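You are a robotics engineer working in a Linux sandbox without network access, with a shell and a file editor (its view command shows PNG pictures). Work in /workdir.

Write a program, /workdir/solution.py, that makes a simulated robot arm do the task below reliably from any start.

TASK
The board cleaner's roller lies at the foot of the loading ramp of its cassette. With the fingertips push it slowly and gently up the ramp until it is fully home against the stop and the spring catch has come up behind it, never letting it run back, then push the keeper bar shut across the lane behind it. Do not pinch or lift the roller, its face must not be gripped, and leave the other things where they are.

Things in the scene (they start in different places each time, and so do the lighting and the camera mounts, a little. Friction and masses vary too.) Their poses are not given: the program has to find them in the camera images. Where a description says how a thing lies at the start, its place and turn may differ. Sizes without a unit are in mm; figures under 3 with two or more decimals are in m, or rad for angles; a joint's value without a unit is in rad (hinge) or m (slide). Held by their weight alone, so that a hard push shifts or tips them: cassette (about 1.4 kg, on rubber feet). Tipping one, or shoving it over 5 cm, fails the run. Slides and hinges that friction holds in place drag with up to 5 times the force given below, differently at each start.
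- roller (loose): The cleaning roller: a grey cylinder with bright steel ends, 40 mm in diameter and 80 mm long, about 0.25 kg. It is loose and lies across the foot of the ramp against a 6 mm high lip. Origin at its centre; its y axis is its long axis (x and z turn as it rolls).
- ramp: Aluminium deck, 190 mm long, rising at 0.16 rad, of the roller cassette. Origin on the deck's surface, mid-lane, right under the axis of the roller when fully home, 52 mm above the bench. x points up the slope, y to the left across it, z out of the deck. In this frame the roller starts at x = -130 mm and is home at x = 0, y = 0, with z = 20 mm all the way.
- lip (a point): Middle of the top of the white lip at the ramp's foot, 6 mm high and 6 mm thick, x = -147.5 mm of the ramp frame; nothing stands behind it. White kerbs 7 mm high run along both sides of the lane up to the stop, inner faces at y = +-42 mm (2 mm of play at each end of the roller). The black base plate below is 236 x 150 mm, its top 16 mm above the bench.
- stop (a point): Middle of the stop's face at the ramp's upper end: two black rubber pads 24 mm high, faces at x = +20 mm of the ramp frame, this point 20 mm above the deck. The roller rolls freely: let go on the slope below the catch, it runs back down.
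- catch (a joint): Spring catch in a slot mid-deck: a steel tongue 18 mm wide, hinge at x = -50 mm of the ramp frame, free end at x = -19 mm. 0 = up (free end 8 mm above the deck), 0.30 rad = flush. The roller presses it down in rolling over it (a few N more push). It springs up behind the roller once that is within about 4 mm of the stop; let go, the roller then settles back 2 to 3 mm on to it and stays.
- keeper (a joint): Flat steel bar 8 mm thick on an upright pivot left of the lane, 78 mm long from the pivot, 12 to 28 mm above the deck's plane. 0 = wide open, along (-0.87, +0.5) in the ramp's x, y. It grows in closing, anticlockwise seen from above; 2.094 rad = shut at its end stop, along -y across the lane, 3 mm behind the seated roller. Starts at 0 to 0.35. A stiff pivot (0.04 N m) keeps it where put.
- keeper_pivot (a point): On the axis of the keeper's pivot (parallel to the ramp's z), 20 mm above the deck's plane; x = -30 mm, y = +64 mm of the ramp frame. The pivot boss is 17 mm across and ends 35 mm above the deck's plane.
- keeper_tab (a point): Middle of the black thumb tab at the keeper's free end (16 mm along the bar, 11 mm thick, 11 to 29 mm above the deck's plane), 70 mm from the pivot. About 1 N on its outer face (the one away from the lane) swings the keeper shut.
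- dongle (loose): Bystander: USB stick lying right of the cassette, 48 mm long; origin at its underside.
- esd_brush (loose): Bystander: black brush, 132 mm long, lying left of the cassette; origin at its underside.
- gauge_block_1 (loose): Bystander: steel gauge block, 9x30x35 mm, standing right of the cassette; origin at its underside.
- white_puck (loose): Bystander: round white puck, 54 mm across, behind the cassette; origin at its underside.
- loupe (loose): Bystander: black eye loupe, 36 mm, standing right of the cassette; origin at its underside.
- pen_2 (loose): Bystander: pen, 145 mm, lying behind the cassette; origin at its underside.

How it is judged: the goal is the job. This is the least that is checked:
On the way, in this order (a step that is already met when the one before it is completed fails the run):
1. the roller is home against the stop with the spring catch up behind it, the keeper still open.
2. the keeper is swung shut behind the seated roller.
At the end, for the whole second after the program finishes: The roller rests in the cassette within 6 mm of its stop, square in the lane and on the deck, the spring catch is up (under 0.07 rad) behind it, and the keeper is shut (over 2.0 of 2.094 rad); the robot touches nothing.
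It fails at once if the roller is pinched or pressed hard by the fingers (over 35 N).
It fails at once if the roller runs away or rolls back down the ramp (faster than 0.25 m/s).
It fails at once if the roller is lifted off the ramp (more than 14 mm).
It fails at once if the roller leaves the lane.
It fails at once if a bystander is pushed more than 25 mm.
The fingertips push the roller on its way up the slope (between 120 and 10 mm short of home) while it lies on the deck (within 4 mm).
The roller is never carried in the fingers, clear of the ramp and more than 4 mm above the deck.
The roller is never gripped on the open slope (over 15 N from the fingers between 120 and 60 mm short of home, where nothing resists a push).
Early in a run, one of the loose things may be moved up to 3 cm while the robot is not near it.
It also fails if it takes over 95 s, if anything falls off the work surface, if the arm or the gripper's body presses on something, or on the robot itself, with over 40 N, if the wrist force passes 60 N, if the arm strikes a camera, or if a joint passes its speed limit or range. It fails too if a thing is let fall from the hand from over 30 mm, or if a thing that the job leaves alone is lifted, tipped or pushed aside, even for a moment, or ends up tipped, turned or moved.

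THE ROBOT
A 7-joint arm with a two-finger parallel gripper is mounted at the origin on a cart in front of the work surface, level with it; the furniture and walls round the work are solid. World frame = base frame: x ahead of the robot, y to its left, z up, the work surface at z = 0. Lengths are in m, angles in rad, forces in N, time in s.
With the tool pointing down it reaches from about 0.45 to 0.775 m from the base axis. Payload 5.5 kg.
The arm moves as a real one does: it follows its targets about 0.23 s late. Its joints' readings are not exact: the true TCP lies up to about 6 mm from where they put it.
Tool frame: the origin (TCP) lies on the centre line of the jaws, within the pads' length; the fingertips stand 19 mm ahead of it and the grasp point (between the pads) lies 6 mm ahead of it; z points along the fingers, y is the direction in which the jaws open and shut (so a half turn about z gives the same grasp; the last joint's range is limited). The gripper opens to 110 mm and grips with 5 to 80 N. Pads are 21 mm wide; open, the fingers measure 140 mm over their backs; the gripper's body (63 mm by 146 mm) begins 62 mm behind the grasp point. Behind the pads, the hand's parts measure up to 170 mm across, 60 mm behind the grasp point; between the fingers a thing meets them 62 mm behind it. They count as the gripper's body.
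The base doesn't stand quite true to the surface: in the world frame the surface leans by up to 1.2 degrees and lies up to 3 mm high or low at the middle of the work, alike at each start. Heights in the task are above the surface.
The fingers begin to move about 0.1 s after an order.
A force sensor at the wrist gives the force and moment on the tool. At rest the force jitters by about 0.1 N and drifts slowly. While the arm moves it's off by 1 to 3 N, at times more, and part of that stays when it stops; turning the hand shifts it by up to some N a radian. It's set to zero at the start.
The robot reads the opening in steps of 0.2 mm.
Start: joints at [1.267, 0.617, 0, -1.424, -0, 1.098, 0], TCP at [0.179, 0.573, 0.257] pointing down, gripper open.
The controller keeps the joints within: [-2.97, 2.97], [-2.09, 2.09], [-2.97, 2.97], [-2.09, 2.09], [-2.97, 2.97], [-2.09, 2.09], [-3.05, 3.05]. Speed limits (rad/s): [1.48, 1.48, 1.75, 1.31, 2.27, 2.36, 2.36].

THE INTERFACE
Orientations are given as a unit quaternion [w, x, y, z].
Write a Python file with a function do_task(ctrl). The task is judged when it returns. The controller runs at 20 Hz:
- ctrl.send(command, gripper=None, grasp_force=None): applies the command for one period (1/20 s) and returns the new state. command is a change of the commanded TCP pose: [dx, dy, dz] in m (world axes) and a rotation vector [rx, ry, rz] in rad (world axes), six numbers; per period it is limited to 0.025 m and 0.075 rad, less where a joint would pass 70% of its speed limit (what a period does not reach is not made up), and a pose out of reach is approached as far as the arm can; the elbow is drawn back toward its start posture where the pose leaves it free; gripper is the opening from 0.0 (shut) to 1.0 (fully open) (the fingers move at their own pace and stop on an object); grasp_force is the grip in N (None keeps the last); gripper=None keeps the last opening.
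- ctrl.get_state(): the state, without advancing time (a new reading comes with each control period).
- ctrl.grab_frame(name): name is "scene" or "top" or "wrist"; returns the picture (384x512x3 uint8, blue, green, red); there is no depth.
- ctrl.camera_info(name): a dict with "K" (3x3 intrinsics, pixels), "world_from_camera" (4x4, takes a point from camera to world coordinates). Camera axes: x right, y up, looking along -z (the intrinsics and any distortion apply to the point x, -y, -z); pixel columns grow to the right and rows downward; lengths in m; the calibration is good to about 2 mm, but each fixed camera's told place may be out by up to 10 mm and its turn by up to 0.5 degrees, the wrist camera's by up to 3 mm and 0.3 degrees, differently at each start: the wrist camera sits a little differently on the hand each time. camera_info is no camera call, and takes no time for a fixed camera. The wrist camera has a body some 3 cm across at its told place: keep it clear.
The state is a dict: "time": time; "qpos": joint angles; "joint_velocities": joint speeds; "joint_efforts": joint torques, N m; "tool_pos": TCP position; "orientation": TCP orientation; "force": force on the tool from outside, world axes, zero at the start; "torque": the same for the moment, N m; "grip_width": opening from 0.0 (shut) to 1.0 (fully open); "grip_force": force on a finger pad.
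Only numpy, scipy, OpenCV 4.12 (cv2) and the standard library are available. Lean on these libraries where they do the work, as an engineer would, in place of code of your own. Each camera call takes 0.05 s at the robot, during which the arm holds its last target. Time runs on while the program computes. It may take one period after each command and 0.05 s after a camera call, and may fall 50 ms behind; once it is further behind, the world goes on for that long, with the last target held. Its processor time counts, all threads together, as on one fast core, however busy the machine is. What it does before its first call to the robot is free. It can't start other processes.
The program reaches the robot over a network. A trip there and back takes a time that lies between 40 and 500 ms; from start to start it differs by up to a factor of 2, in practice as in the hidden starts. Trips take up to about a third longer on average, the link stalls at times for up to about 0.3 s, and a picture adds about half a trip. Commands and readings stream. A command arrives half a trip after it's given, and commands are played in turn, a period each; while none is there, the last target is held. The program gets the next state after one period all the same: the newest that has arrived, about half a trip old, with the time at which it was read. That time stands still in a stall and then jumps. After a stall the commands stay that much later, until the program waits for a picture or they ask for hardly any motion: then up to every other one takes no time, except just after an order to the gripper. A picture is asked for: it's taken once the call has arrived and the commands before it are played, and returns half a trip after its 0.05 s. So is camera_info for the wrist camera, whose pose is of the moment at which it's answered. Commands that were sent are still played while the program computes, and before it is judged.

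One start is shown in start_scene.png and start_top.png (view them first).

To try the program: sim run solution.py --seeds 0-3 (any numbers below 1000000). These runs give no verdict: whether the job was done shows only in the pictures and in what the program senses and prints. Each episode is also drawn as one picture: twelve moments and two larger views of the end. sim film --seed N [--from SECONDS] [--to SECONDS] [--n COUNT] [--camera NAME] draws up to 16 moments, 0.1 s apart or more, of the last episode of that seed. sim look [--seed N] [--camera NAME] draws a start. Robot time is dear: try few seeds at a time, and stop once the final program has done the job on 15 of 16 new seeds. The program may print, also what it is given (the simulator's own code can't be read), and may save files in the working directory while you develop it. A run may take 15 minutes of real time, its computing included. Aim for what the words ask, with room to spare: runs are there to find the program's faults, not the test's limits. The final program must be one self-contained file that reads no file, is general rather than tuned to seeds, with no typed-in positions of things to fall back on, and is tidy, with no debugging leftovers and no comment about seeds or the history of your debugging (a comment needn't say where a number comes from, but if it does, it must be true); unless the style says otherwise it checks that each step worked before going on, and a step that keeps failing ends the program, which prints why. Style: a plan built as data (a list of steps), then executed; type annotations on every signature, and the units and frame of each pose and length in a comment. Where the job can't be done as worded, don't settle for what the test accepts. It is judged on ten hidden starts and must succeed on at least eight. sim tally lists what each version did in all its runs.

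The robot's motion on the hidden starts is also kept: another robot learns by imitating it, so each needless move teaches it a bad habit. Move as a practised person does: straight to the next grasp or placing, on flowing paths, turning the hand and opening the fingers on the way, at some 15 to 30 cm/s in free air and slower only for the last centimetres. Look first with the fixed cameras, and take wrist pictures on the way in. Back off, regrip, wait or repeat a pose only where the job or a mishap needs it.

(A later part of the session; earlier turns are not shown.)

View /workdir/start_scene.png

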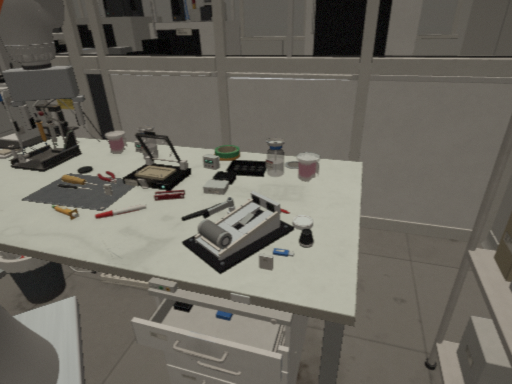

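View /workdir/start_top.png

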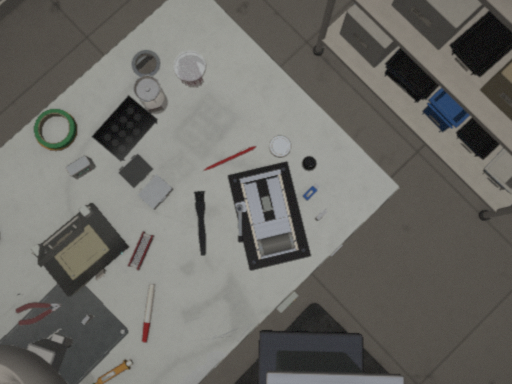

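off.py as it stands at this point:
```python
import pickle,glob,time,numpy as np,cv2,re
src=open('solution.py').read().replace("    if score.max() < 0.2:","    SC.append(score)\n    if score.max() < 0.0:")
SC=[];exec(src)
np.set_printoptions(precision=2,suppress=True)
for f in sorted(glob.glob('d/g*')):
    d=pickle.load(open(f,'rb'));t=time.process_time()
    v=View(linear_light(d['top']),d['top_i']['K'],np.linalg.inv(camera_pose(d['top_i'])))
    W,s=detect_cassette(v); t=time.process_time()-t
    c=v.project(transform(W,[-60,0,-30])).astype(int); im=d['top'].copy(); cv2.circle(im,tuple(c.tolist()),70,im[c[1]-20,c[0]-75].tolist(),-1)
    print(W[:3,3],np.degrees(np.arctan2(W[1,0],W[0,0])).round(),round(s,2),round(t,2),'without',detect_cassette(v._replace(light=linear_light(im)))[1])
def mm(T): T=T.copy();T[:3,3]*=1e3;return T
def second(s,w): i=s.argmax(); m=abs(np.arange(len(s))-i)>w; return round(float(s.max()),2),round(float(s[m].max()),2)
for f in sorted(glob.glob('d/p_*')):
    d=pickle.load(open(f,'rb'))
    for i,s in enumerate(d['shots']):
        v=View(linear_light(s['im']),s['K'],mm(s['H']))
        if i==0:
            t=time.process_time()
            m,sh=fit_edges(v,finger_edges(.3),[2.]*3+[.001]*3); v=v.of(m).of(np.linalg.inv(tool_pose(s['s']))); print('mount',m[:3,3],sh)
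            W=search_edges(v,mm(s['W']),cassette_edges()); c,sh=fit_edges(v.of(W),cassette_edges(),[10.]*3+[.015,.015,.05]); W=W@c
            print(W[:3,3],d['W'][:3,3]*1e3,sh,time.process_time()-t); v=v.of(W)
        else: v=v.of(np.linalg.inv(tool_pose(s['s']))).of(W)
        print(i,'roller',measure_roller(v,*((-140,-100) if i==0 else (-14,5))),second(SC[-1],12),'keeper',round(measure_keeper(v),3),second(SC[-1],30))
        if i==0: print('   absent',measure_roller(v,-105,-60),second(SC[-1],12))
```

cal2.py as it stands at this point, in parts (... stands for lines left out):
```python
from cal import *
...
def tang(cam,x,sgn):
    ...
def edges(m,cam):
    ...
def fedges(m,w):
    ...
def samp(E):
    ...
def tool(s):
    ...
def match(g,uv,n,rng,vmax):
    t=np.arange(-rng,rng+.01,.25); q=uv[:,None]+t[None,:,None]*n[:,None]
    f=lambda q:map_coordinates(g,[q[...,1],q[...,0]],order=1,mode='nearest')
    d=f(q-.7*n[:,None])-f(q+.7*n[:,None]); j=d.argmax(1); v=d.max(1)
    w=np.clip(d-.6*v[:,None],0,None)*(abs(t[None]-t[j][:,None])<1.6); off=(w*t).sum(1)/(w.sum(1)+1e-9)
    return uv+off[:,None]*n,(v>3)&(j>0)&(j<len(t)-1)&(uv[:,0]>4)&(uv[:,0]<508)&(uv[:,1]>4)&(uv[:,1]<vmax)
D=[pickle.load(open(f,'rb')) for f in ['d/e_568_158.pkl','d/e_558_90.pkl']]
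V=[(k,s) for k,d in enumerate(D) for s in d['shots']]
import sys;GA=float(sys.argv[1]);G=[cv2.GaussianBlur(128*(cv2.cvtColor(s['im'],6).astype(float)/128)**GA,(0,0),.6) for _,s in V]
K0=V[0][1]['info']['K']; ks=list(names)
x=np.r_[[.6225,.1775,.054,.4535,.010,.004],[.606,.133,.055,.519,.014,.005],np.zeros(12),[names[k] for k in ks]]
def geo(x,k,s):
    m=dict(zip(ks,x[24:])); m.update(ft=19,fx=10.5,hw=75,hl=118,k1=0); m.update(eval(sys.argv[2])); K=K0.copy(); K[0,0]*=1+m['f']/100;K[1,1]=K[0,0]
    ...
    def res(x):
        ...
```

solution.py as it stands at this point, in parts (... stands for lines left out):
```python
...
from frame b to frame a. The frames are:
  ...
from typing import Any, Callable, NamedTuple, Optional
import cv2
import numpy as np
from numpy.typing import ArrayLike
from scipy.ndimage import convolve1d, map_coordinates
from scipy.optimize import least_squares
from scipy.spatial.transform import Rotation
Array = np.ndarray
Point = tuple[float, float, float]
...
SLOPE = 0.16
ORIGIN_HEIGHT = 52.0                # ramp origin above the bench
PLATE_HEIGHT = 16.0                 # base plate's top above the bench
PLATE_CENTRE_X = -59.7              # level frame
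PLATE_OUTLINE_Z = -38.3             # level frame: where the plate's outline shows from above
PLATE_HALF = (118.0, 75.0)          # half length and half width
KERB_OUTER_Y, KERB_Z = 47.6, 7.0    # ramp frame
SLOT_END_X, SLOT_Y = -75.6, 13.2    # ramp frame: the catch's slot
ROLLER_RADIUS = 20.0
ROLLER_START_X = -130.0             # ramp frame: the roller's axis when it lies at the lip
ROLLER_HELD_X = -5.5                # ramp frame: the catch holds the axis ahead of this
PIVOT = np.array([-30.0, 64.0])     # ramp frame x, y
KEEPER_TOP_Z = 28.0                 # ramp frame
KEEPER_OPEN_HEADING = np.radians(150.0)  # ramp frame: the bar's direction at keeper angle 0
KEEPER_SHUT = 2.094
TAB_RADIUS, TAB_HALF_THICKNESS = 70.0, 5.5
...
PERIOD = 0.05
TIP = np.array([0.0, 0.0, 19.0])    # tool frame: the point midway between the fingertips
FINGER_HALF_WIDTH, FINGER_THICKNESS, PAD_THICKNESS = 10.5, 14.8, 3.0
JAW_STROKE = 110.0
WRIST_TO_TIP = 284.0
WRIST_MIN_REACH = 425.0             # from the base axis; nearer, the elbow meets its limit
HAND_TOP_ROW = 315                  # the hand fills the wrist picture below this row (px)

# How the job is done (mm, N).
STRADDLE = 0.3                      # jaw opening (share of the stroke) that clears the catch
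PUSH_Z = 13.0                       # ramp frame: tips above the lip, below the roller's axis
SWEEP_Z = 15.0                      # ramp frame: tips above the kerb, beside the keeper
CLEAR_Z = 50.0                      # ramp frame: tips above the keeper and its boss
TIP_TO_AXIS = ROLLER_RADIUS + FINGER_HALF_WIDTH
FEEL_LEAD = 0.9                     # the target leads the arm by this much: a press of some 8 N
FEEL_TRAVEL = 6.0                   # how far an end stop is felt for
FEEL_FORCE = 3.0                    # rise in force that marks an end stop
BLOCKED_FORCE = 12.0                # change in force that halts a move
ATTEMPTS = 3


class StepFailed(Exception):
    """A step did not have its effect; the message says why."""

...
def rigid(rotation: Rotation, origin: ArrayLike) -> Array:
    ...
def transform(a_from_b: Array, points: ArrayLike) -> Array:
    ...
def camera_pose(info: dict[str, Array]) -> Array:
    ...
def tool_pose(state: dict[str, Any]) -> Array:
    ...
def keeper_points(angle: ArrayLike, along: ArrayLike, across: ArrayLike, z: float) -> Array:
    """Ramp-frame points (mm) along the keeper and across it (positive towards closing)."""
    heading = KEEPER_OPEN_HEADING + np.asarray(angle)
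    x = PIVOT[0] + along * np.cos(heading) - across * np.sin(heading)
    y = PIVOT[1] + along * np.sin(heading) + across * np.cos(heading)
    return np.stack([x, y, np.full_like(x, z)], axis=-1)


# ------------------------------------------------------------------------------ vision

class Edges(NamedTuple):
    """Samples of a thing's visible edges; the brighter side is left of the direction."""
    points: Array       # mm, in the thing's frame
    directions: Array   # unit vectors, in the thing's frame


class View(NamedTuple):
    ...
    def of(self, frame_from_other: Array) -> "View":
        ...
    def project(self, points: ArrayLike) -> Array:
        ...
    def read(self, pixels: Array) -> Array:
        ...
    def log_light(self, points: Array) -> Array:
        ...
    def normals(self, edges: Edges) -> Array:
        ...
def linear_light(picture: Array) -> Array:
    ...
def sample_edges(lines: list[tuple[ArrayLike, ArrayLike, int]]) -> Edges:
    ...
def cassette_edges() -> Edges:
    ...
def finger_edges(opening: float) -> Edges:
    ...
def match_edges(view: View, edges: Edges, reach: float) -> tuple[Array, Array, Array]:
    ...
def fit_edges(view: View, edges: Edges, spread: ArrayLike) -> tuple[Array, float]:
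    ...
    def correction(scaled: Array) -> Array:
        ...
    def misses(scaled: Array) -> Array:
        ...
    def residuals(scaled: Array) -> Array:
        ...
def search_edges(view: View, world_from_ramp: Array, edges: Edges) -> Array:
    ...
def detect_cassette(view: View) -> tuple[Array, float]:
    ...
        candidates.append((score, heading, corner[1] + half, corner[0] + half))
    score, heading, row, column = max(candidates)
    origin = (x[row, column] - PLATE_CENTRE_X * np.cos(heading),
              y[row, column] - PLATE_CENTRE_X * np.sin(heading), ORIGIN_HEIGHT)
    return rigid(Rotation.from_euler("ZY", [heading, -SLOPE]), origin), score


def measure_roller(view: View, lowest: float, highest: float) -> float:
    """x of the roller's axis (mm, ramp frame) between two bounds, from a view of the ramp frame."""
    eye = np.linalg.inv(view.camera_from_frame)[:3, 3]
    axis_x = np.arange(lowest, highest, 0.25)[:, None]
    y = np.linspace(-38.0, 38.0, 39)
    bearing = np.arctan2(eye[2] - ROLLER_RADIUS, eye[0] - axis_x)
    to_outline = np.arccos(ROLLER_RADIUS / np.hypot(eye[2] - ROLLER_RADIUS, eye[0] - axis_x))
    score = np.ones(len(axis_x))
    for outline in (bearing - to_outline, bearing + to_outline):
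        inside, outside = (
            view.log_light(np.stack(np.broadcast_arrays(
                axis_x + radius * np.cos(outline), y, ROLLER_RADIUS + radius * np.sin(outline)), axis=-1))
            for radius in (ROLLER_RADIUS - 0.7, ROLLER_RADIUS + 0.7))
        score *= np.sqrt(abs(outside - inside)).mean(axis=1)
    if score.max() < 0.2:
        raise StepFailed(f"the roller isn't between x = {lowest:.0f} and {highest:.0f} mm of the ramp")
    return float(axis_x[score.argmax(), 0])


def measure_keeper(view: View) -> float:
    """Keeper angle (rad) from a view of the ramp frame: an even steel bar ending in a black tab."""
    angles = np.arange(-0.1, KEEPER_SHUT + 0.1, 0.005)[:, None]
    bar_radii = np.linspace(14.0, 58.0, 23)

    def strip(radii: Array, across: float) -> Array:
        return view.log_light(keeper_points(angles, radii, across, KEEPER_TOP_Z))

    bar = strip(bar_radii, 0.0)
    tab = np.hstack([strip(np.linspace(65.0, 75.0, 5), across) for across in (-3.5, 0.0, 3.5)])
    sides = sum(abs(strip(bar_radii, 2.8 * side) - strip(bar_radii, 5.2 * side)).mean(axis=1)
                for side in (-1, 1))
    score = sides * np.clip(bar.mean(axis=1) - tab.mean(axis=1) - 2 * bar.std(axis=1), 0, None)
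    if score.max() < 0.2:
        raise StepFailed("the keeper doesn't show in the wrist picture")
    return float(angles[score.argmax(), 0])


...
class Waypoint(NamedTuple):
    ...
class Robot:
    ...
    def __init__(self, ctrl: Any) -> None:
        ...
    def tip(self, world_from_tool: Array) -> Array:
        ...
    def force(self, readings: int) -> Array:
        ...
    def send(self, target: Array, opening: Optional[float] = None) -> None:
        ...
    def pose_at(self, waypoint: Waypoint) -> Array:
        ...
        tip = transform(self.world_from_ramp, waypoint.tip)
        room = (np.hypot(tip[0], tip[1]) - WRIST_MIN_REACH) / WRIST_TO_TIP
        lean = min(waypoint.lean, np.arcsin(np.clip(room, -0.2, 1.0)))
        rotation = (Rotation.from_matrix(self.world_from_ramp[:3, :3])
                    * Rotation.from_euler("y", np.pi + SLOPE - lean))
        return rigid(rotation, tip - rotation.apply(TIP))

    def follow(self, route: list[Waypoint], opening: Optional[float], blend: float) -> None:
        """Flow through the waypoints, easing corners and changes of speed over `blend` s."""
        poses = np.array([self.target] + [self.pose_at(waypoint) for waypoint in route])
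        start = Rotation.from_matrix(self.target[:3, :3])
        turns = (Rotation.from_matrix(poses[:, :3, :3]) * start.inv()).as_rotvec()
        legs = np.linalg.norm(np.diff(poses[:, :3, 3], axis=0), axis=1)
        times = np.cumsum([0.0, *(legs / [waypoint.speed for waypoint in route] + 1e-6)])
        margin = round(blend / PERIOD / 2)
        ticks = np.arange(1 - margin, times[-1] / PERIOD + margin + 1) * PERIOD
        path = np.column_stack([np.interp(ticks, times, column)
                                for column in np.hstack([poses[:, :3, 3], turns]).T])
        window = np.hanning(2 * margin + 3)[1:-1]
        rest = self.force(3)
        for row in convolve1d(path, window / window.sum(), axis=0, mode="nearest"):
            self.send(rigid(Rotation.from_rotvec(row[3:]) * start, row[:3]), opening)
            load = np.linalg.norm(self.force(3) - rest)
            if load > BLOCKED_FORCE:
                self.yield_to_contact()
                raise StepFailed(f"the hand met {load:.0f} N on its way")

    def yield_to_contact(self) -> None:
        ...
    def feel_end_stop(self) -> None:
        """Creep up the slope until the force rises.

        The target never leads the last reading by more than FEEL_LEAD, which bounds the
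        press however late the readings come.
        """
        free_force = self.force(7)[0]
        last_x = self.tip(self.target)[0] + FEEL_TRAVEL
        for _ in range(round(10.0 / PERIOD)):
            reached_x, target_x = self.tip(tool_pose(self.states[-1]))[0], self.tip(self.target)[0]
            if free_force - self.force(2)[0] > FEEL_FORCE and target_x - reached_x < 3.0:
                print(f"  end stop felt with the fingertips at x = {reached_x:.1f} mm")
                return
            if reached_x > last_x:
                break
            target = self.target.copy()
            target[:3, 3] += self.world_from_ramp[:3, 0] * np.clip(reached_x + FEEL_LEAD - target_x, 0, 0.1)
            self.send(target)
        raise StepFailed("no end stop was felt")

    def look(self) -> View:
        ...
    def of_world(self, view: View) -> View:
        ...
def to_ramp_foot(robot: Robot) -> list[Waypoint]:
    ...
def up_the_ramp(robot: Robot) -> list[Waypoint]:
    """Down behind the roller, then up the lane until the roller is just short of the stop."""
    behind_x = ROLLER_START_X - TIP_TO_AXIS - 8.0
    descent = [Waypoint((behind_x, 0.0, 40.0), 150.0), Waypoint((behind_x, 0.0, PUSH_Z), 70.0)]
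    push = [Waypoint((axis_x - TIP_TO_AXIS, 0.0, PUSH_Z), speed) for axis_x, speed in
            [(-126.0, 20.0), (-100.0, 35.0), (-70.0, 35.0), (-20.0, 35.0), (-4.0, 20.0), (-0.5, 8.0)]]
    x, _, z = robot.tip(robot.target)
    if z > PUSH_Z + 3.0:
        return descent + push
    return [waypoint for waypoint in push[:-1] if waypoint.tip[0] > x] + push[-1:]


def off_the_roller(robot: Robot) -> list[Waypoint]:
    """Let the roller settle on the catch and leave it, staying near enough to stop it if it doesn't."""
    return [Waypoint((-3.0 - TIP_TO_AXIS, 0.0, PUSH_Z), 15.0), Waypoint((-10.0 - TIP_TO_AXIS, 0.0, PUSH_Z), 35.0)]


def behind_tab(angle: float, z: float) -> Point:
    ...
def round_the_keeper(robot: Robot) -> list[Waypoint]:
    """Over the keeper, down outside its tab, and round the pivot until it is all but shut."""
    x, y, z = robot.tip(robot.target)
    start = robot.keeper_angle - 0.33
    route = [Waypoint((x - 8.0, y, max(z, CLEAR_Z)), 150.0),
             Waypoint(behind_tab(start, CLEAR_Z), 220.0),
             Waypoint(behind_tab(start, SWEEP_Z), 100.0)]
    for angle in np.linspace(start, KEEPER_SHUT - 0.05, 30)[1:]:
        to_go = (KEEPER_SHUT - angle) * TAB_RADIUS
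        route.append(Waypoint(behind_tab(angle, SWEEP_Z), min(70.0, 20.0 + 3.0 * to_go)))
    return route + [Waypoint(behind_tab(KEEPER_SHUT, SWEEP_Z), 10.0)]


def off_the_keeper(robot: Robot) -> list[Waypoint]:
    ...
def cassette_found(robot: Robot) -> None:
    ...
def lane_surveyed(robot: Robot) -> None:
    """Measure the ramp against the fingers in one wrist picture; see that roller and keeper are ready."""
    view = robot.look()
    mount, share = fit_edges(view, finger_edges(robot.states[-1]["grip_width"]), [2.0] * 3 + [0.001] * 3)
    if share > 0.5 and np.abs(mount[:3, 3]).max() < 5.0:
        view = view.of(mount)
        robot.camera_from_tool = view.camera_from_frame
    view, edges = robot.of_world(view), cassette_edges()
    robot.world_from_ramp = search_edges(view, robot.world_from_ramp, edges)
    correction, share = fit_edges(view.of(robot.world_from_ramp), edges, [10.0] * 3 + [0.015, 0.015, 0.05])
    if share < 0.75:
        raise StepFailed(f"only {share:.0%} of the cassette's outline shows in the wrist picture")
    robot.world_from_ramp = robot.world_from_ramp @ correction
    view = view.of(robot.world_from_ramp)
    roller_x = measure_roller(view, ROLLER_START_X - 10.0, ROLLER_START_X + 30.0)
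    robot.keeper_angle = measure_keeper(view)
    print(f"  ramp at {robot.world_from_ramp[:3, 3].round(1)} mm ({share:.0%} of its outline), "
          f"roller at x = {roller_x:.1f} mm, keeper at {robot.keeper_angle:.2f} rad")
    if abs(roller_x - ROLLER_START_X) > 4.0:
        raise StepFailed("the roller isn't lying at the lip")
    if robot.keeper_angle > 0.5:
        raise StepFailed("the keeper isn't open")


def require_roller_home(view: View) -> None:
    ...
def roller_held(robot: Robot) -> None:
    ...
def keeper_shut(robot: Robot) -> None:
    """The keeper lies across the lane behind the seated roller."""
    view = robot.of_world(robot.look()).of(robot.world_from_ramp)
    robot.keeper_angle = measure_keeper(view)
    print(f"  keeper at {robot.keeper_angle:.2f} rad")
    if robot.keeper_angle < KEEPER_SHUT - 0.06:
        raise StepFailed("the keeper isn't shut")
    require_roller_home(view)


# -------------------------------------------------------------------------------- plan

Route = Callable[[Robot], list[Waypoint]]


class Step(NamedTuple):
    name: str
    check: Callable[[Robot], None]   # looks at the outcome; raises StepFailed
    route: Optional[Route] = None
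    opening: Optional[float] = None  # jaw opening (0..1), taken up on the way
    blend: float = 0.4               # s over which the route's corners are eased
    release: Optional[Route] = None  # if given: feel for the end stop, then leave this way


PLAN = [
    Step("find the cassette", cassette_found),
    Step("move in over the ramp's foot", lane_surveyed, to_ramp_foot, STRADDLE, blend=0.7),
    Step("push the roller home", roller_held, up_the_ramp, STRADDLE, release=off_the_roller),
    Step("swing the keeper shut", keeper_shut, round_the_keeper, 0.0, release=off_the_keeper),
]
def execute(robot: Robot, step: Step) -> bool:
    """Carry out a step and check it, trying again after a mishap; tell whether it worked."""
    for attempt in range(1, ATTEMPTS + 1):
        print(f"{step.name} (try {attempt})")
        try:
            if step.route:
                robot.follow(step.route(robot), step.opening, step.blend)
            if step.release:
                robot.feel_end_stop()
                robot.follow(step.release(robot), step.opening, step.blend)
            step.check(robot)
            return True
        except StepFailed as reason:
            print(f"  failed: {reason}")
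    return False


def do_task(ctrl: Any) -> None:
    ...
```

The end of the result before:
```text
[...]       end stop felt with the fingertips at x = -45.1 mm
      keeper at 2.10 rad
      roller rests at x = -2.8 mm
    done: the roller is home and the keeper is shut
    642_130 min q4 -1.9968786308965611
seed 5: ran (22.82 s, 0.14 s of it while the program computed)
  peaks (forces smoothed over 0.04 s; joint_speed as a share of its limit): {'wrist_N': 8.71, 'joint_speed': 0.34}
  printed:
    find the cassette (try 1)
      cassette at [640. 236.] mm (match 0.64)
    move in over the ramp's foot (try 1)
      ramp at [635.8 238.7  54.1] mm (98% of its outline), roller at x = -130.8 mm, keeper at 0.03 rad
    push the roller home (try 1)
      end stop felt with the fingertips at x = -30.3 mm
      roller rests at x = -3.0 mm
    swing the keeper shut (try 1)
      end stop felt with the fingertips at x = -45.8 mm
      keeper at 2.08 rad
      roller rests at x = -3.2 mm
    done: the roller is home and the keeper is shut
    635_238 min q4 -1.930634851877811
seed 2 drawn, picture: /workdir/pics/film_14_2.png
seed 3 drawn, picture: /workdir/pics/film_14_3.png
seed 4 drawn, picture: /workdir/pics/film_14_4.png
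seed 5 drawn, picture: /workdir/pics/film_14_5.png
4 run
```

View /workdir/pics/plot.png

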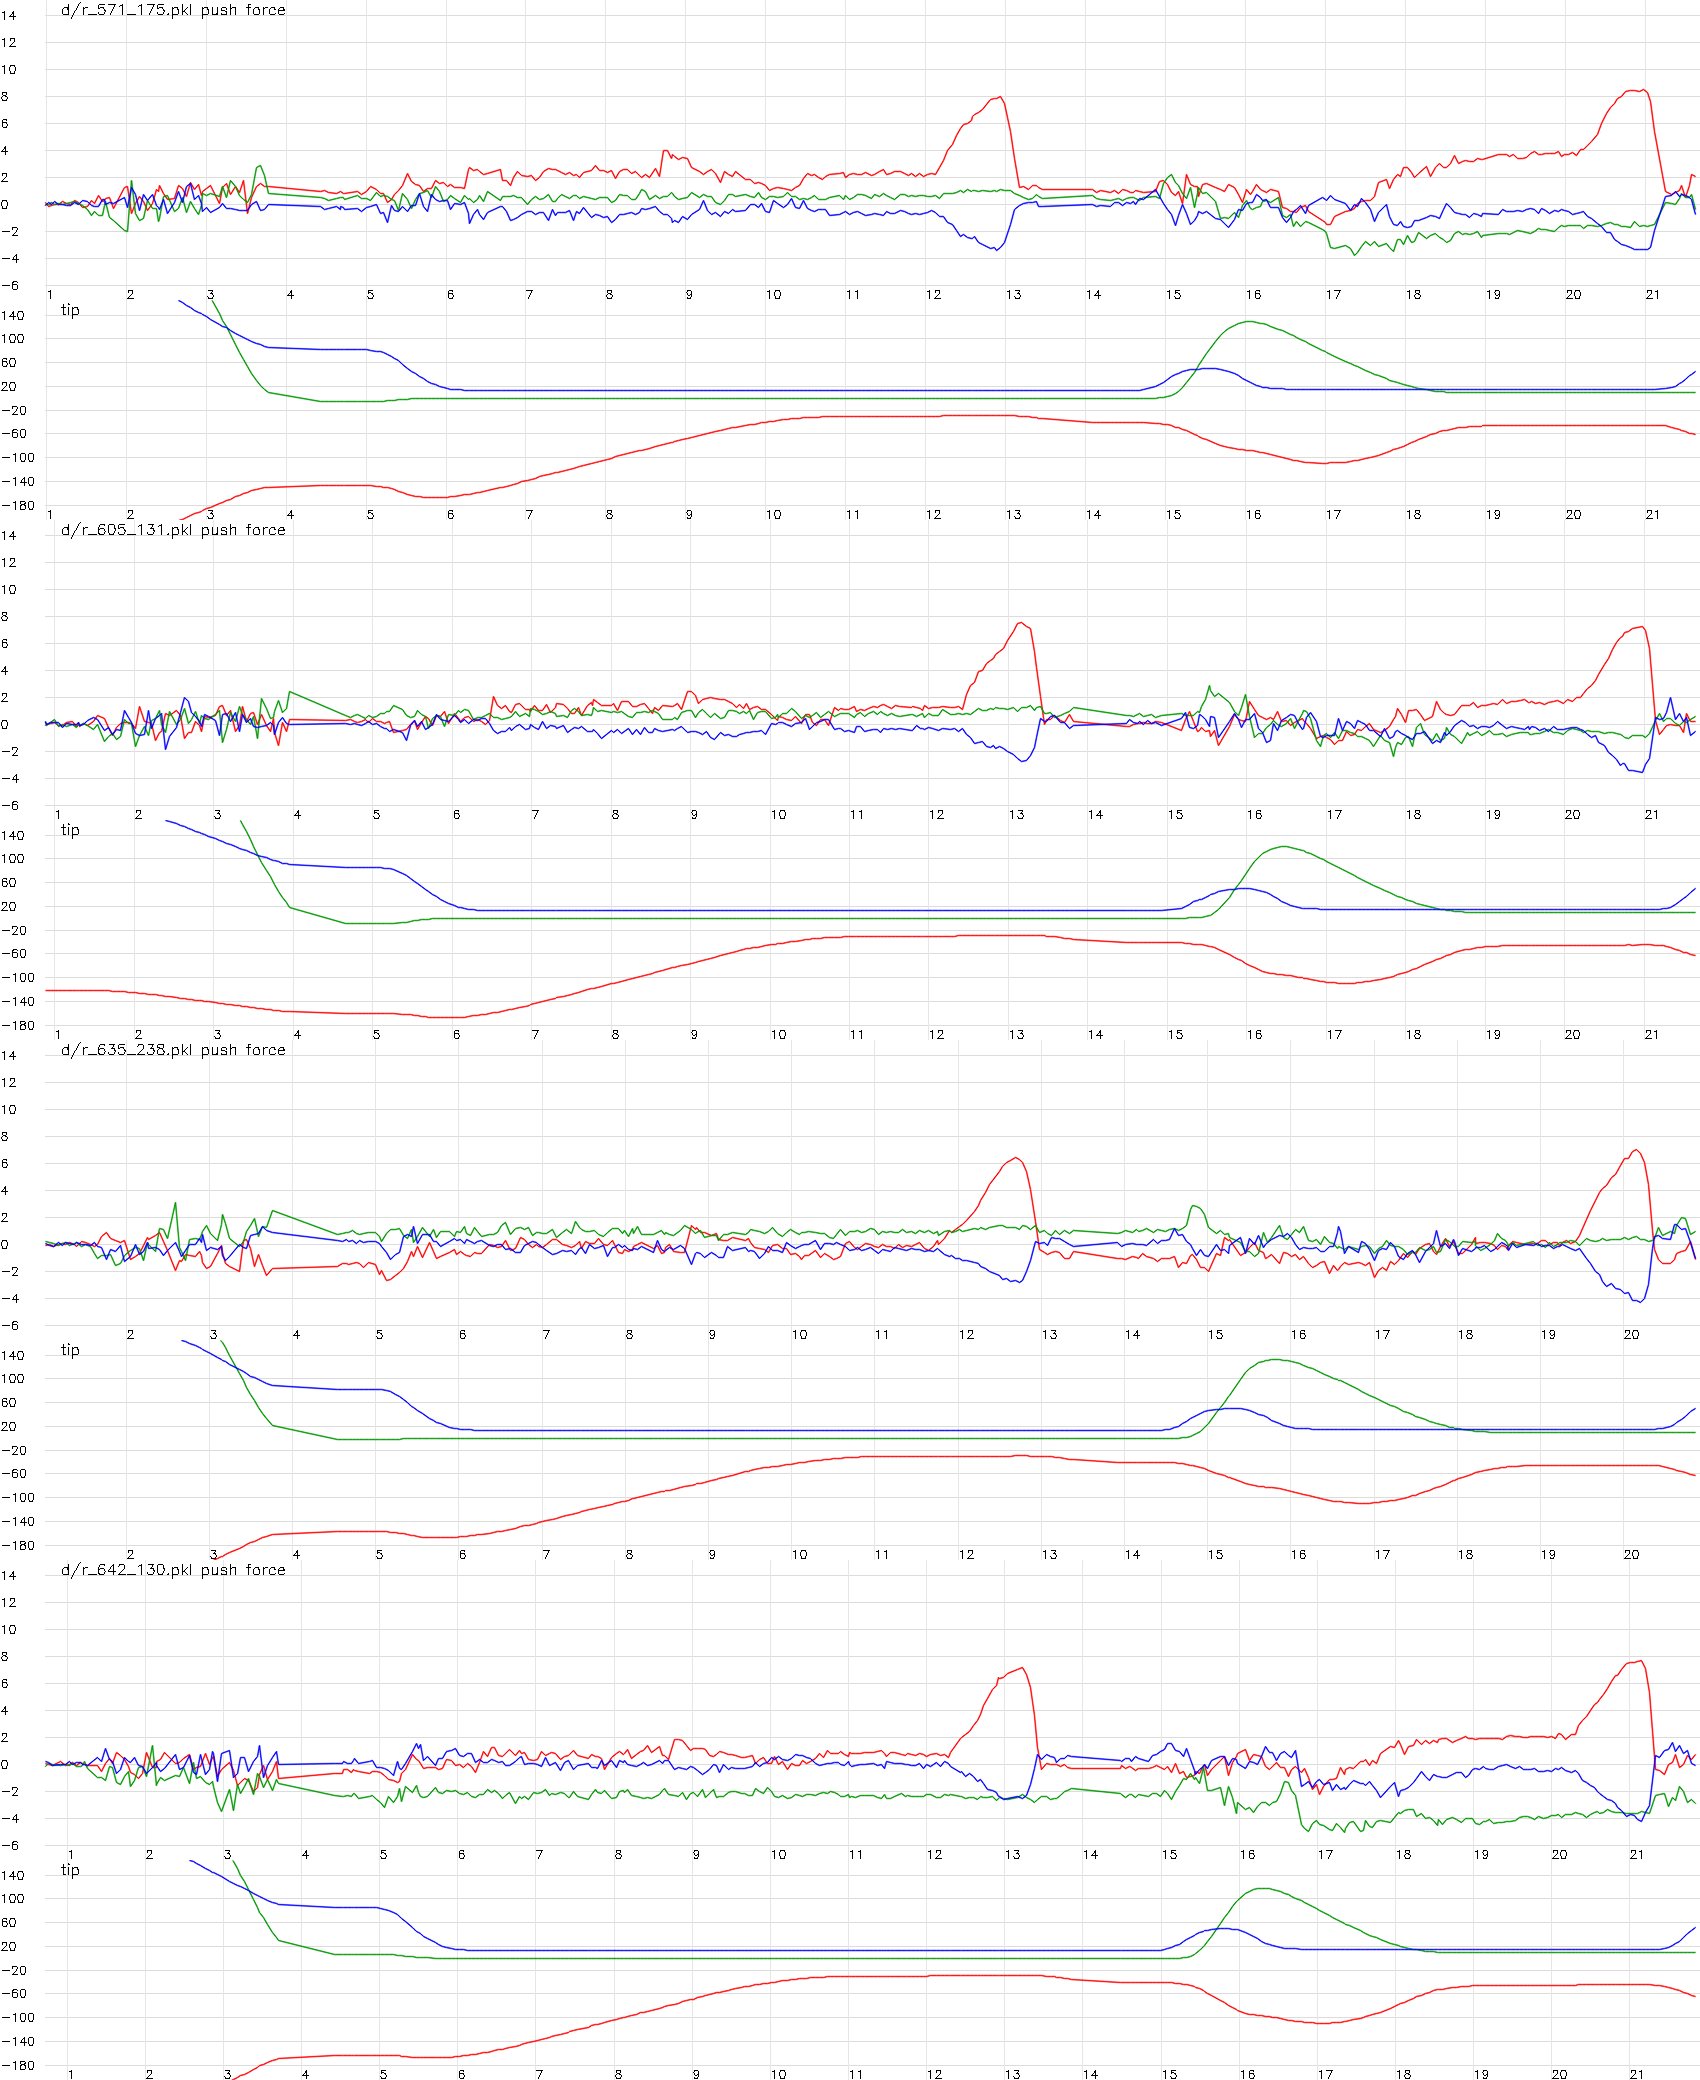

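```bash
cd /workdir; cat > clr.py <<'E'
import pickle,glob,numpy as np,sys
from scipy.spatial import cKDTree
SC=[];exec(open('solution.py').read().replace("    if score.max() < ","    SC.append(score)\n    if score.max() < "))
def box(*r): return np.stack(np.meshgrid(*[np.arange(a,b+.01,1.) for a,b in r]),-1).reshape(-1,3)
def second(s,w): i=s.argmax(); m=abs(np.arange(len(s))-i)>w; return round(float(s.max()),2),round(float(s[m].max()),2)
for f in sorted(glob.glob('d/r_*')):
    d=pickle.load(open(f,'rb')); W=d['W'].copy(); W[:3,3]*=1e3
    V=[View(linear_light(s['im']),d['K'],d['H']).of(np.linalg.inv(tool_pose(s['s']))).of(W) for s in d['shots'] if s['n']=='wrist']
    k0=measure_keeper(V[0]); o=[second(SC[-1],30)]; measure_keeper(V[-1]); o.append(second(SC[-1],30))
    measure_roller(V[0],-140,-100); o.append(second(SC[-1],12))
    for v in V[-2:]: measure_roller(v,-14,5); o.append(second(SC[-1],12))
    b=np.vstack([box((0,62),(-4,4),(12,28)),box((62,78),(-5.5,5.5),(11,29))]); K=keeper_points(k0,b[:,0],b[:,1],0.); K[:,2]=b[:,2]
    obs=dict(keeper=K,boss=box((-38.5,-21.5),(55.5,72.5),(25,35)),lip=box((-150.5,-144.5),(-42,42),(6,6)),kerb=np.vstack([box((-160,20),(42,48),(7,7)),box((-160,20),(-48,-42),(7,7))]),catch=np.array([[x,y,8*(x+50)/31] for x in range(-50,-18) for y in range(-9,10)]))
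    best={k:99 for k in obs}; down=False
    for _,_,s in d['log']:
        T=np.linalg.inv(W)@tool_pose(s); tip=transform(T,TIP); h=s['grip_width']*55
        if tip[1]>90 and tip[2]<23 and not down: down=True
        for k,P in obs.items():
            if k=='keeper' and down: continue
            q=transform(np.linalg.inv(T),P); q[:,1]=abs(q[:,1])
            best[k]=min(best[k],np.linalg.norm(np.maximum(0,np.maximum([-10.5,h,-56]-q,q-[10.5,h+15,19])),axis=1).min())
    print(f,{k:round(float(v),1) for k,v in best.items()},o)
E
python3 clr.py
python3 - <<'E'
s=open('solution.py').read()
def rep(a,b):
    global s
    assert s.count(a)==1,a
    s=s.replace(a,b)
rep('''        raise StepFailed("no end stop was felt")''','''        print("  no end stop felt; the picture has to tell")''')
rep("FEEL_TRAVEL = 6.0 ","FEEL_TRAVEL = 4.5 ")
rep("round(10.0 / PERIOD)","round(8.0 / PERIOD)")
rep("""[(-126.0, 20.0), (-100.0, 35.0), (-70.0, 35.0), (-20.0, 35.0), (-4.0, 20.0), (-0.5, 8.0)]]""","""[(-126.0, 20.0), (-100.0, 35.0), (-70.0, 35.0), (-20.0, 35.0), (-3.0, 20.0), (0.0, 8.0)]]""")
rep("then up the lane until the roller is just short of the stop.","then up the lane until the roller reaches the stop.")
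rep("round the pivot until it is all but shut.","round the pivot until it reaches its stop.")
rep("behind_tab(KEEPER_SHUT, SWEEP_Z), 10.0)","behind_tab(KEEPER_SHUT + 0.004, SWEEP_Z), 10.0)")
rep("""    if score.max() < 0.2:
        raise StepFailed(f"the roller""","""    if score.max() < 0.25:
        raise StepFailed(f"the roller""")
rep("""    if score.max() < 0.2:
        raise StepFailed("the keeper""","""    if score.max() < 0.4:
        raise StepFailed("the keeper""")
rep("""    robot.world_from_ramp = search_edges(view, robot.world_from_ramp, edges)
""","""    expected = robot.world_from_ramp[:3, 3]  # mm, world
    robot.world_from_ramp = search_edges(view, robot.world_from_ramp, edges)
    if np.linalg.norm(robot.world_from_ramp[:3, 3] - expected) > 32.0:
        raise StepFailed("the cassette is too far from where it was expected for a good view")
""")
rep("the brighter side is left of the direction.","in a picture the brighter side is left of the direction.")
rep("""    behind_x = ROLLER_START_X - TIP_TO_AXIS - 8.0
""","""    behind_x = ROLLER_START_X - TIP_TO_AXIS - 8.0  # mm, ramp frame
""")
rep("TIP_TO_AXIS = ROLLER_RADIUS + FINGER_HALF_WIDTH\n","TIP_TO_AXIS = ROLLER_RADIUS + FINGER_HALF_WIDTH  # along the ramp's x, while pushing\n")
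open('solution.py','w').write(s)
E
```

View /workdir/pics/film_14_2.png

```text
d/r_571_175.pkl {'keeper': 12.0, 'boss': 16.5, 'lip': 5.9, 'kerb': 8.0, 'catch': 7.8} [(5.63, 1.6), (3.8, 0.25), (0.87, 0.39), (0.93, 0.4), (0.83, 0.45)]
d/r_605_131.pkl {'keeper': 14.9, 'boss': 18.5, 'lip': 7.0, 'kerb': 7.9, 'catch': 7.6} [(5.32, 1.28), (3.63, 0.25), (0.93, 0.32), (0.94, 0.32), (0.82, 0.38)]
d/r_635_238.pkl {'keeper': 10.7, 'boss': 16.6, 'lip': 7.0, 'kerb': 8.0, 'catch': 7.8} [(5.32, 1.15), (2.7, 0.29), (0.99, 0.35), (0.83, 0.36), (0.77, 0.42)]
d/r_642_130.pkl {'keeper': 15.8, 'boss': 19.2, 'lip': 7.0, 'kerb': 8.0, 'catch': 7.7} [(4.56, 0.89), (2.36, 0.22), (0.73, 0.14), (0.88, 0.33), (0.69, 0.36)]
```

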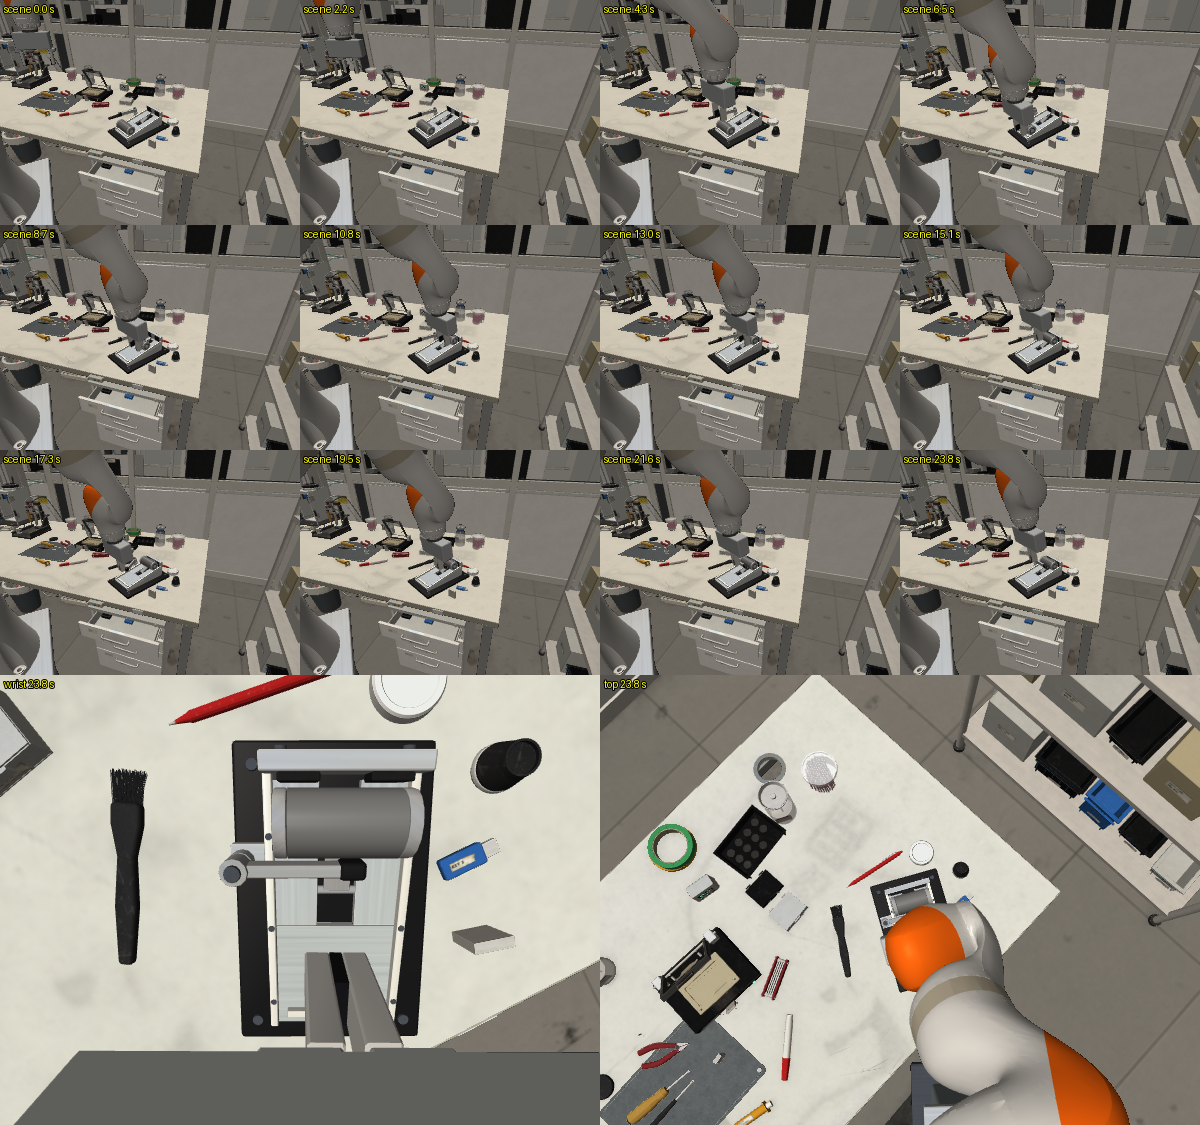

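```bash
cd /workdir; python3 - <<'E'
s=open('solution.py').read()
def rep(a,b):
    global s
    assert s.count(a)==1,a
    s=s.replace(a,b)
rep('''opening: Optional[float], blend: float) -> None:
        """Flow through the waypoints, easing corners and changes of speed over `blend` s."""''','''opening: Optional[float], blend: float,
               force_limit: float) -> None:
        """Flow through the waypoints, easing corners and changes of speed over `blend` s.

        The move is halted if the force on the tool changes by more than `force_limit` N.
        """''')
rep("if load > BLOCKED_FORCE:","if load > force_limit:")
rep("# change in force that halts a move","# change in force that halts a move in free air")
rep('''    release: Optional[Route] = None  # if given: feel for the end stop, then leave this way
''','''    release: Optional[Route] = None  # if given: feel for the end stop, then leave this way
    force_limit: float = BLOCKED_FORCE  # N along the route
''')
rep("STRADDLE, release=off_the_roller),","STRADDLE, release=off_the_roller,\n         force_limit=6.0),")
rep("0.0, release=off_the_keeper),","0.0, release=off_the_keeper,\n         force_limit=8.0),")
rep("step.route(robot), step.opening, step.blend)","step.route(robot), step.opening, step.blend, step.force_limit)")
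rep("step.release(robot), step.opening, step.blend)","step.release(robot), step.opening, step.blend, BLOCKED_FORCE)")
rep('''    return [Waypoint((-3.0 - TIP_TO_AXIS, 0.0, PUSH_Z), 15.0), Waypoint(''','''    return [Waypoint((-3.0 - TIP_TO_AXIS, 0.0, PUSH_Z), 15.0),
            Waypoint(''')
open('solution.py','w').write(s)
E
cat > fault.txt <<'E'

_n={}
def _first(k): _n[k]=_n.get(k,0)+1; return _n[k]
def _found(r):
    cassette_found(r); r.world_from_ramp[:3,3]+=[30,-25,0]
def _push(r):
    w=up_the_ramp(r)
    if _first('p')==1: _n['skip']=1; return w[:-2]
    return w
def _rel(r): return [Waypoint((-21-TIP_TO_AXIS,0,PUSH_Z),10)] if _n['p']==1 else off_the_roller(r)
def _keep_(r):
    w=round_the_keeper(r)
    if _first('k')==1: _n['skip']=1; return w[:-7]
    return w
def _rel2(r):
    x,y,z=r.tip(r.target)
    return ([Waypoint((x-8,y,z),50),Waypoint((x-8,y,60),100)]+off_the_keeper(r)[1:]) if _n['k']==1 else off_the_keeper(r)
_feel=Robot.feel_end_stop
def _f(self):
    if not _n.pop('skip',0): _feel(self)
Robot.feel_end_stop=_f
PLAN[0]=PLAN[0]._replace(check=_found); PLAN[2]=PLAN[2]._replace(route=_push,release=_rel); PLAN[3]=PLAN[3]._replace(route=_keep_,release=_rel2)
E
cat solution.py fault.txt > devf.py; sim run devf.py --seeds 6
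```

```text
seed 6: ran (23.43 s, 0.2 s of it while the program computed)
  peaks (forces smoothed over 0.04 s; joint_speed as a share of its limit): {'wrist_N': 8.3, 'joint_speed': 0.4}
  printed:
    find the cassette (try 1)
      cassette at [606. 162.] mm (match 0.63)
    move in over the ramp's foot (try 1)
      failed: the cassette is too far from where it was expected for a good view
    move in over the ramp's foot (try 2)
      ramp at [600.6 168.   52.6] mm (100% of its outline), roller at x = -130.5 mm, keeper at 0.24 rad
    push the roller home (try 1)
      roller rests at x = 1.8 mm
    swing the keeper shut (try 1)
      keeper at 1.61 rad
      failed: the keeper isn't shut
    swing the keeper shut (try 2)
      end stop felt with the fingertips at x = -45.1 mm
      keeper at 2.09 rad
      roller rests at x = 4.8 mm
    done: the roller is home and the keeper is shut
seed 6 drawn, picture: /workdir/pics/film_15_6.png
1 run
```

View /workdir/pics/film_15_6.png

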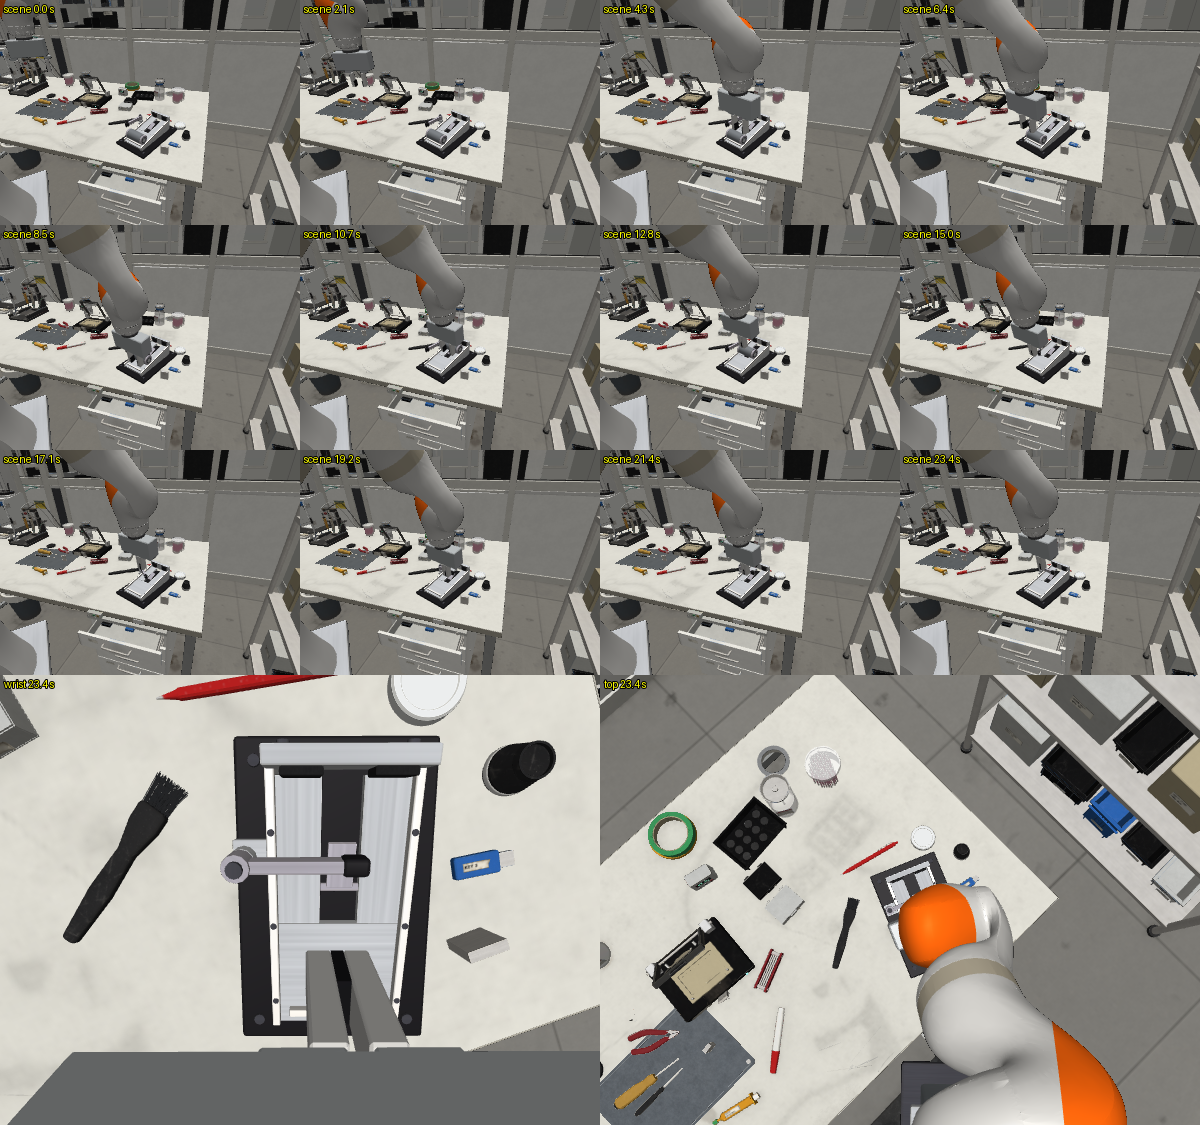

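```bash
cd /workdir; python3 - <<'E'
s=open('solution.py').read()
a=s.index("def measure_roller"); b=s.index("def measure_keeper")
s=s[:a]+'''def measure_roller(view: View, lowest: float, highest: float) -> float:
    """x of the roller's axis (mm, ramp frame) between two bounds, from a view of the ramp frame.

    The roller shows as two outlines with a face between them that, unlike the slotted deck,
    is evenly shaded across the lane.
    """
    eye = np.linalg.inv(view.camera_from_frame)[:3, 3]  # mm, ramp frame
    axis_x = np.arange(lowest, highest, 0.25)[:, None]
    bearing = np.arctan2(eye[2] - ROLLER_RADIUS, eye[0] - axis_x)
    to_outline = np.arccos(ROLLER_RADIUS / np.hypot(eye[2] - ROLLER_RADIUS, eye[0] - axis_x))

    def strip(share: float, radius: float, half_length: float) -> Array:
        angle = bearing + share * to_outline
        return view.log_light(np.stack(np.broadcast_arrays(
            axis_x + radius * np.cos(angle), np.linspace(-half_length, half_length, 39),
            ROLLER_RADIUS + radius * np.sin(angle)), axis=-1))

    front, rear = (np.sqrt(abs(strip(side, ROLLER_RADIUS + 0.7, 38.0)
                               - strip(side, ROLLER_RADIUS - 0.7, 38.0))).mean(axis=1) for side in (-1, 1))
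    unevenness = np.max([strip(share, ROLLER_RADIUS, 26.0).std(axis=1)
                         for share in np.linspace(-0.65, 0.65, 7)], axis=0)
    score = front * rear * (unevenness < 0.2)
    if score.max() < 0.3:
        raise StepFailed(f"the roller isn't between x = {lowest:.0f} and {highest:.0f} mm of the ramp")
    return float(axis_x[score.argmax(), 0])


'''+s[b:]
open('solution.py','w').write(s)
E
cat > off2.py <<'E'
import pickle,glob,numpy as np
SC=[];exec(open('solution.py').read().replace("    if score.max() < 0.3:","    SC.append((score,unevenness))\n    if False:"))
def rep(v,a,b):
    x=measure_roller(v,a,b); s,u=SC[-1]; return f'x={x:7.2f} s={s.max():.2f} u={u[s.argmax()] if s.max()>0 else u.min():.2f}'
def sh(d): return rigid(Rotation.identity(),[d,0,0])
def mm(T): T=T.copy();T[:3,3]*=1e3;return T
for f in sorted(glob.glob('d/[rp]_*')):
    d=pickle.load(open(f,'rb')); W=mm(d['W'])
    V=[View(linear_light(s['im']),d['K'],d['H']).of(np.linalg.inv(tool_pose(s['s']))).of(W) if 'n' in s else View(linear_light(s['im']),s['K'],mm(d['shots'][-1]['H'])).of(np.linalg.inv(tool_pose(s['s']))).of(W) for s in d['shots'] if s.get('n')!='top']
    print(f,'|',rep(V[0],-140,-100),'|',rep(V[-2],-14,5),'|',rep(V[-1],-14,5))
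    print('     absent',rep(V[0],-122,-50),'|',rep(V[-2],5,40),'|',rep(V[-1],-60,-10),'|',rep(V[-1],5,30))
for f,p in [('d/e_568_158.pkl',(623.8,175.8,54.6,.456)),('d/e_558_90.pkl',(605.5,133.6,54.6,.522))]:
    d=pickle.load(open(f,'rb')); W=rigid(Rotation.from_euler('ZY',[p[3],-.16]),p[:3])
    for i in (0,3): s=d['shots'][i]; print('empty seat',rep(View(linear_light(s['im']),s['info']['K'],np.linalg.inv(camera_pose(s['info']))).of(W),-14,5))
E
python3 off2.py
```

```text
d/p_568_158.pkl | x=-131.00 s=0.54 u=0.03 | x=  -1.75 s=0.68 u=0.02 | x=  -1.25 s=0.62 u=0.02
     absent x= -95.50 s=0.14 u=0.02 | x=   5.00 s=0.00 u=0.32 | x= -60.00 s=0.00 u=0.83 | x=  18.00 s=0.16 u=0.13
d/p_576_134.pkl | x=-130.25 s=0.83 u=0.05 | x=  -1.50 s=0.88 u=0.06 | x=  -0.50 s=0.81 u=0.05
     absent x= -94.75 s=0.19 u=0.05 | x=   5.00 s=0.00 u=0.44 | x= -60.00 s=0.00 u=1.18 | x=  17.75 s=0.13 u=0.15
d/r_571_175.pkl | x=-130.75 s=0.87 u=0.06 | x=  -3.00 s=0.93 u=0.08 | x=  -3.25 s=0.83 u=0.04
     absent x= -91.75 s=0.26 u=0.05 | x=   5.00 s=0.00 u=0.41 | x= -60.00 s=0.00 u=1.20 | x=  15.75 s=0.16 u=0.19
d/r_605_131.pkl | x=-130.50 s=0.93 u=0.04 | x=  -2.50 s=0.94 u=0.10 | x=  -3.00 s=0.82 u=0.08
     absent x= -93.00 s=0.27 u=0.02 | x=   5.00 s=0.00 u=0.45 | x= -60.00 s=0.00 u=0.96 | x=   5.00 s=0.00 u=0.20
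d/r_635_238.pkl | x=-130.75 s=0.99 u=0.03 | x=  -3.00 s=0.83 u=0.07 | x=  -3.25 s=0.77 u=0.05
     absent x= -93.25 s=0.27 u=0.03 | x=   5.00 s=0.00 u=0.49 | x= -60.00 s=0.00 u=0.86 | x=   5.00 s=0.00 u=0.31
d/r_642_130.pkl | x=-130.50 s=0.73 u=0.06 | x=  -2.50 s=0.88 u=0.07 | x=  -2.75 s=0.69 u=0.07
     absent x= -93.50 s=0.20 u=0.03 | x=   5.00 s=0.00 u=0.39 | x= -60.00 s=0.00 u=0.89 | x=  16.25 s=0.15 u=0.20
empty seat x= -14.00 s=0.00 u=1.00
empty seat x= -14.00 s=0.00 u=1.01
empty seat x= -14.00 s=0.00 u=1.35
empty seat x= -14.00 s=0.00 u=1.30
```

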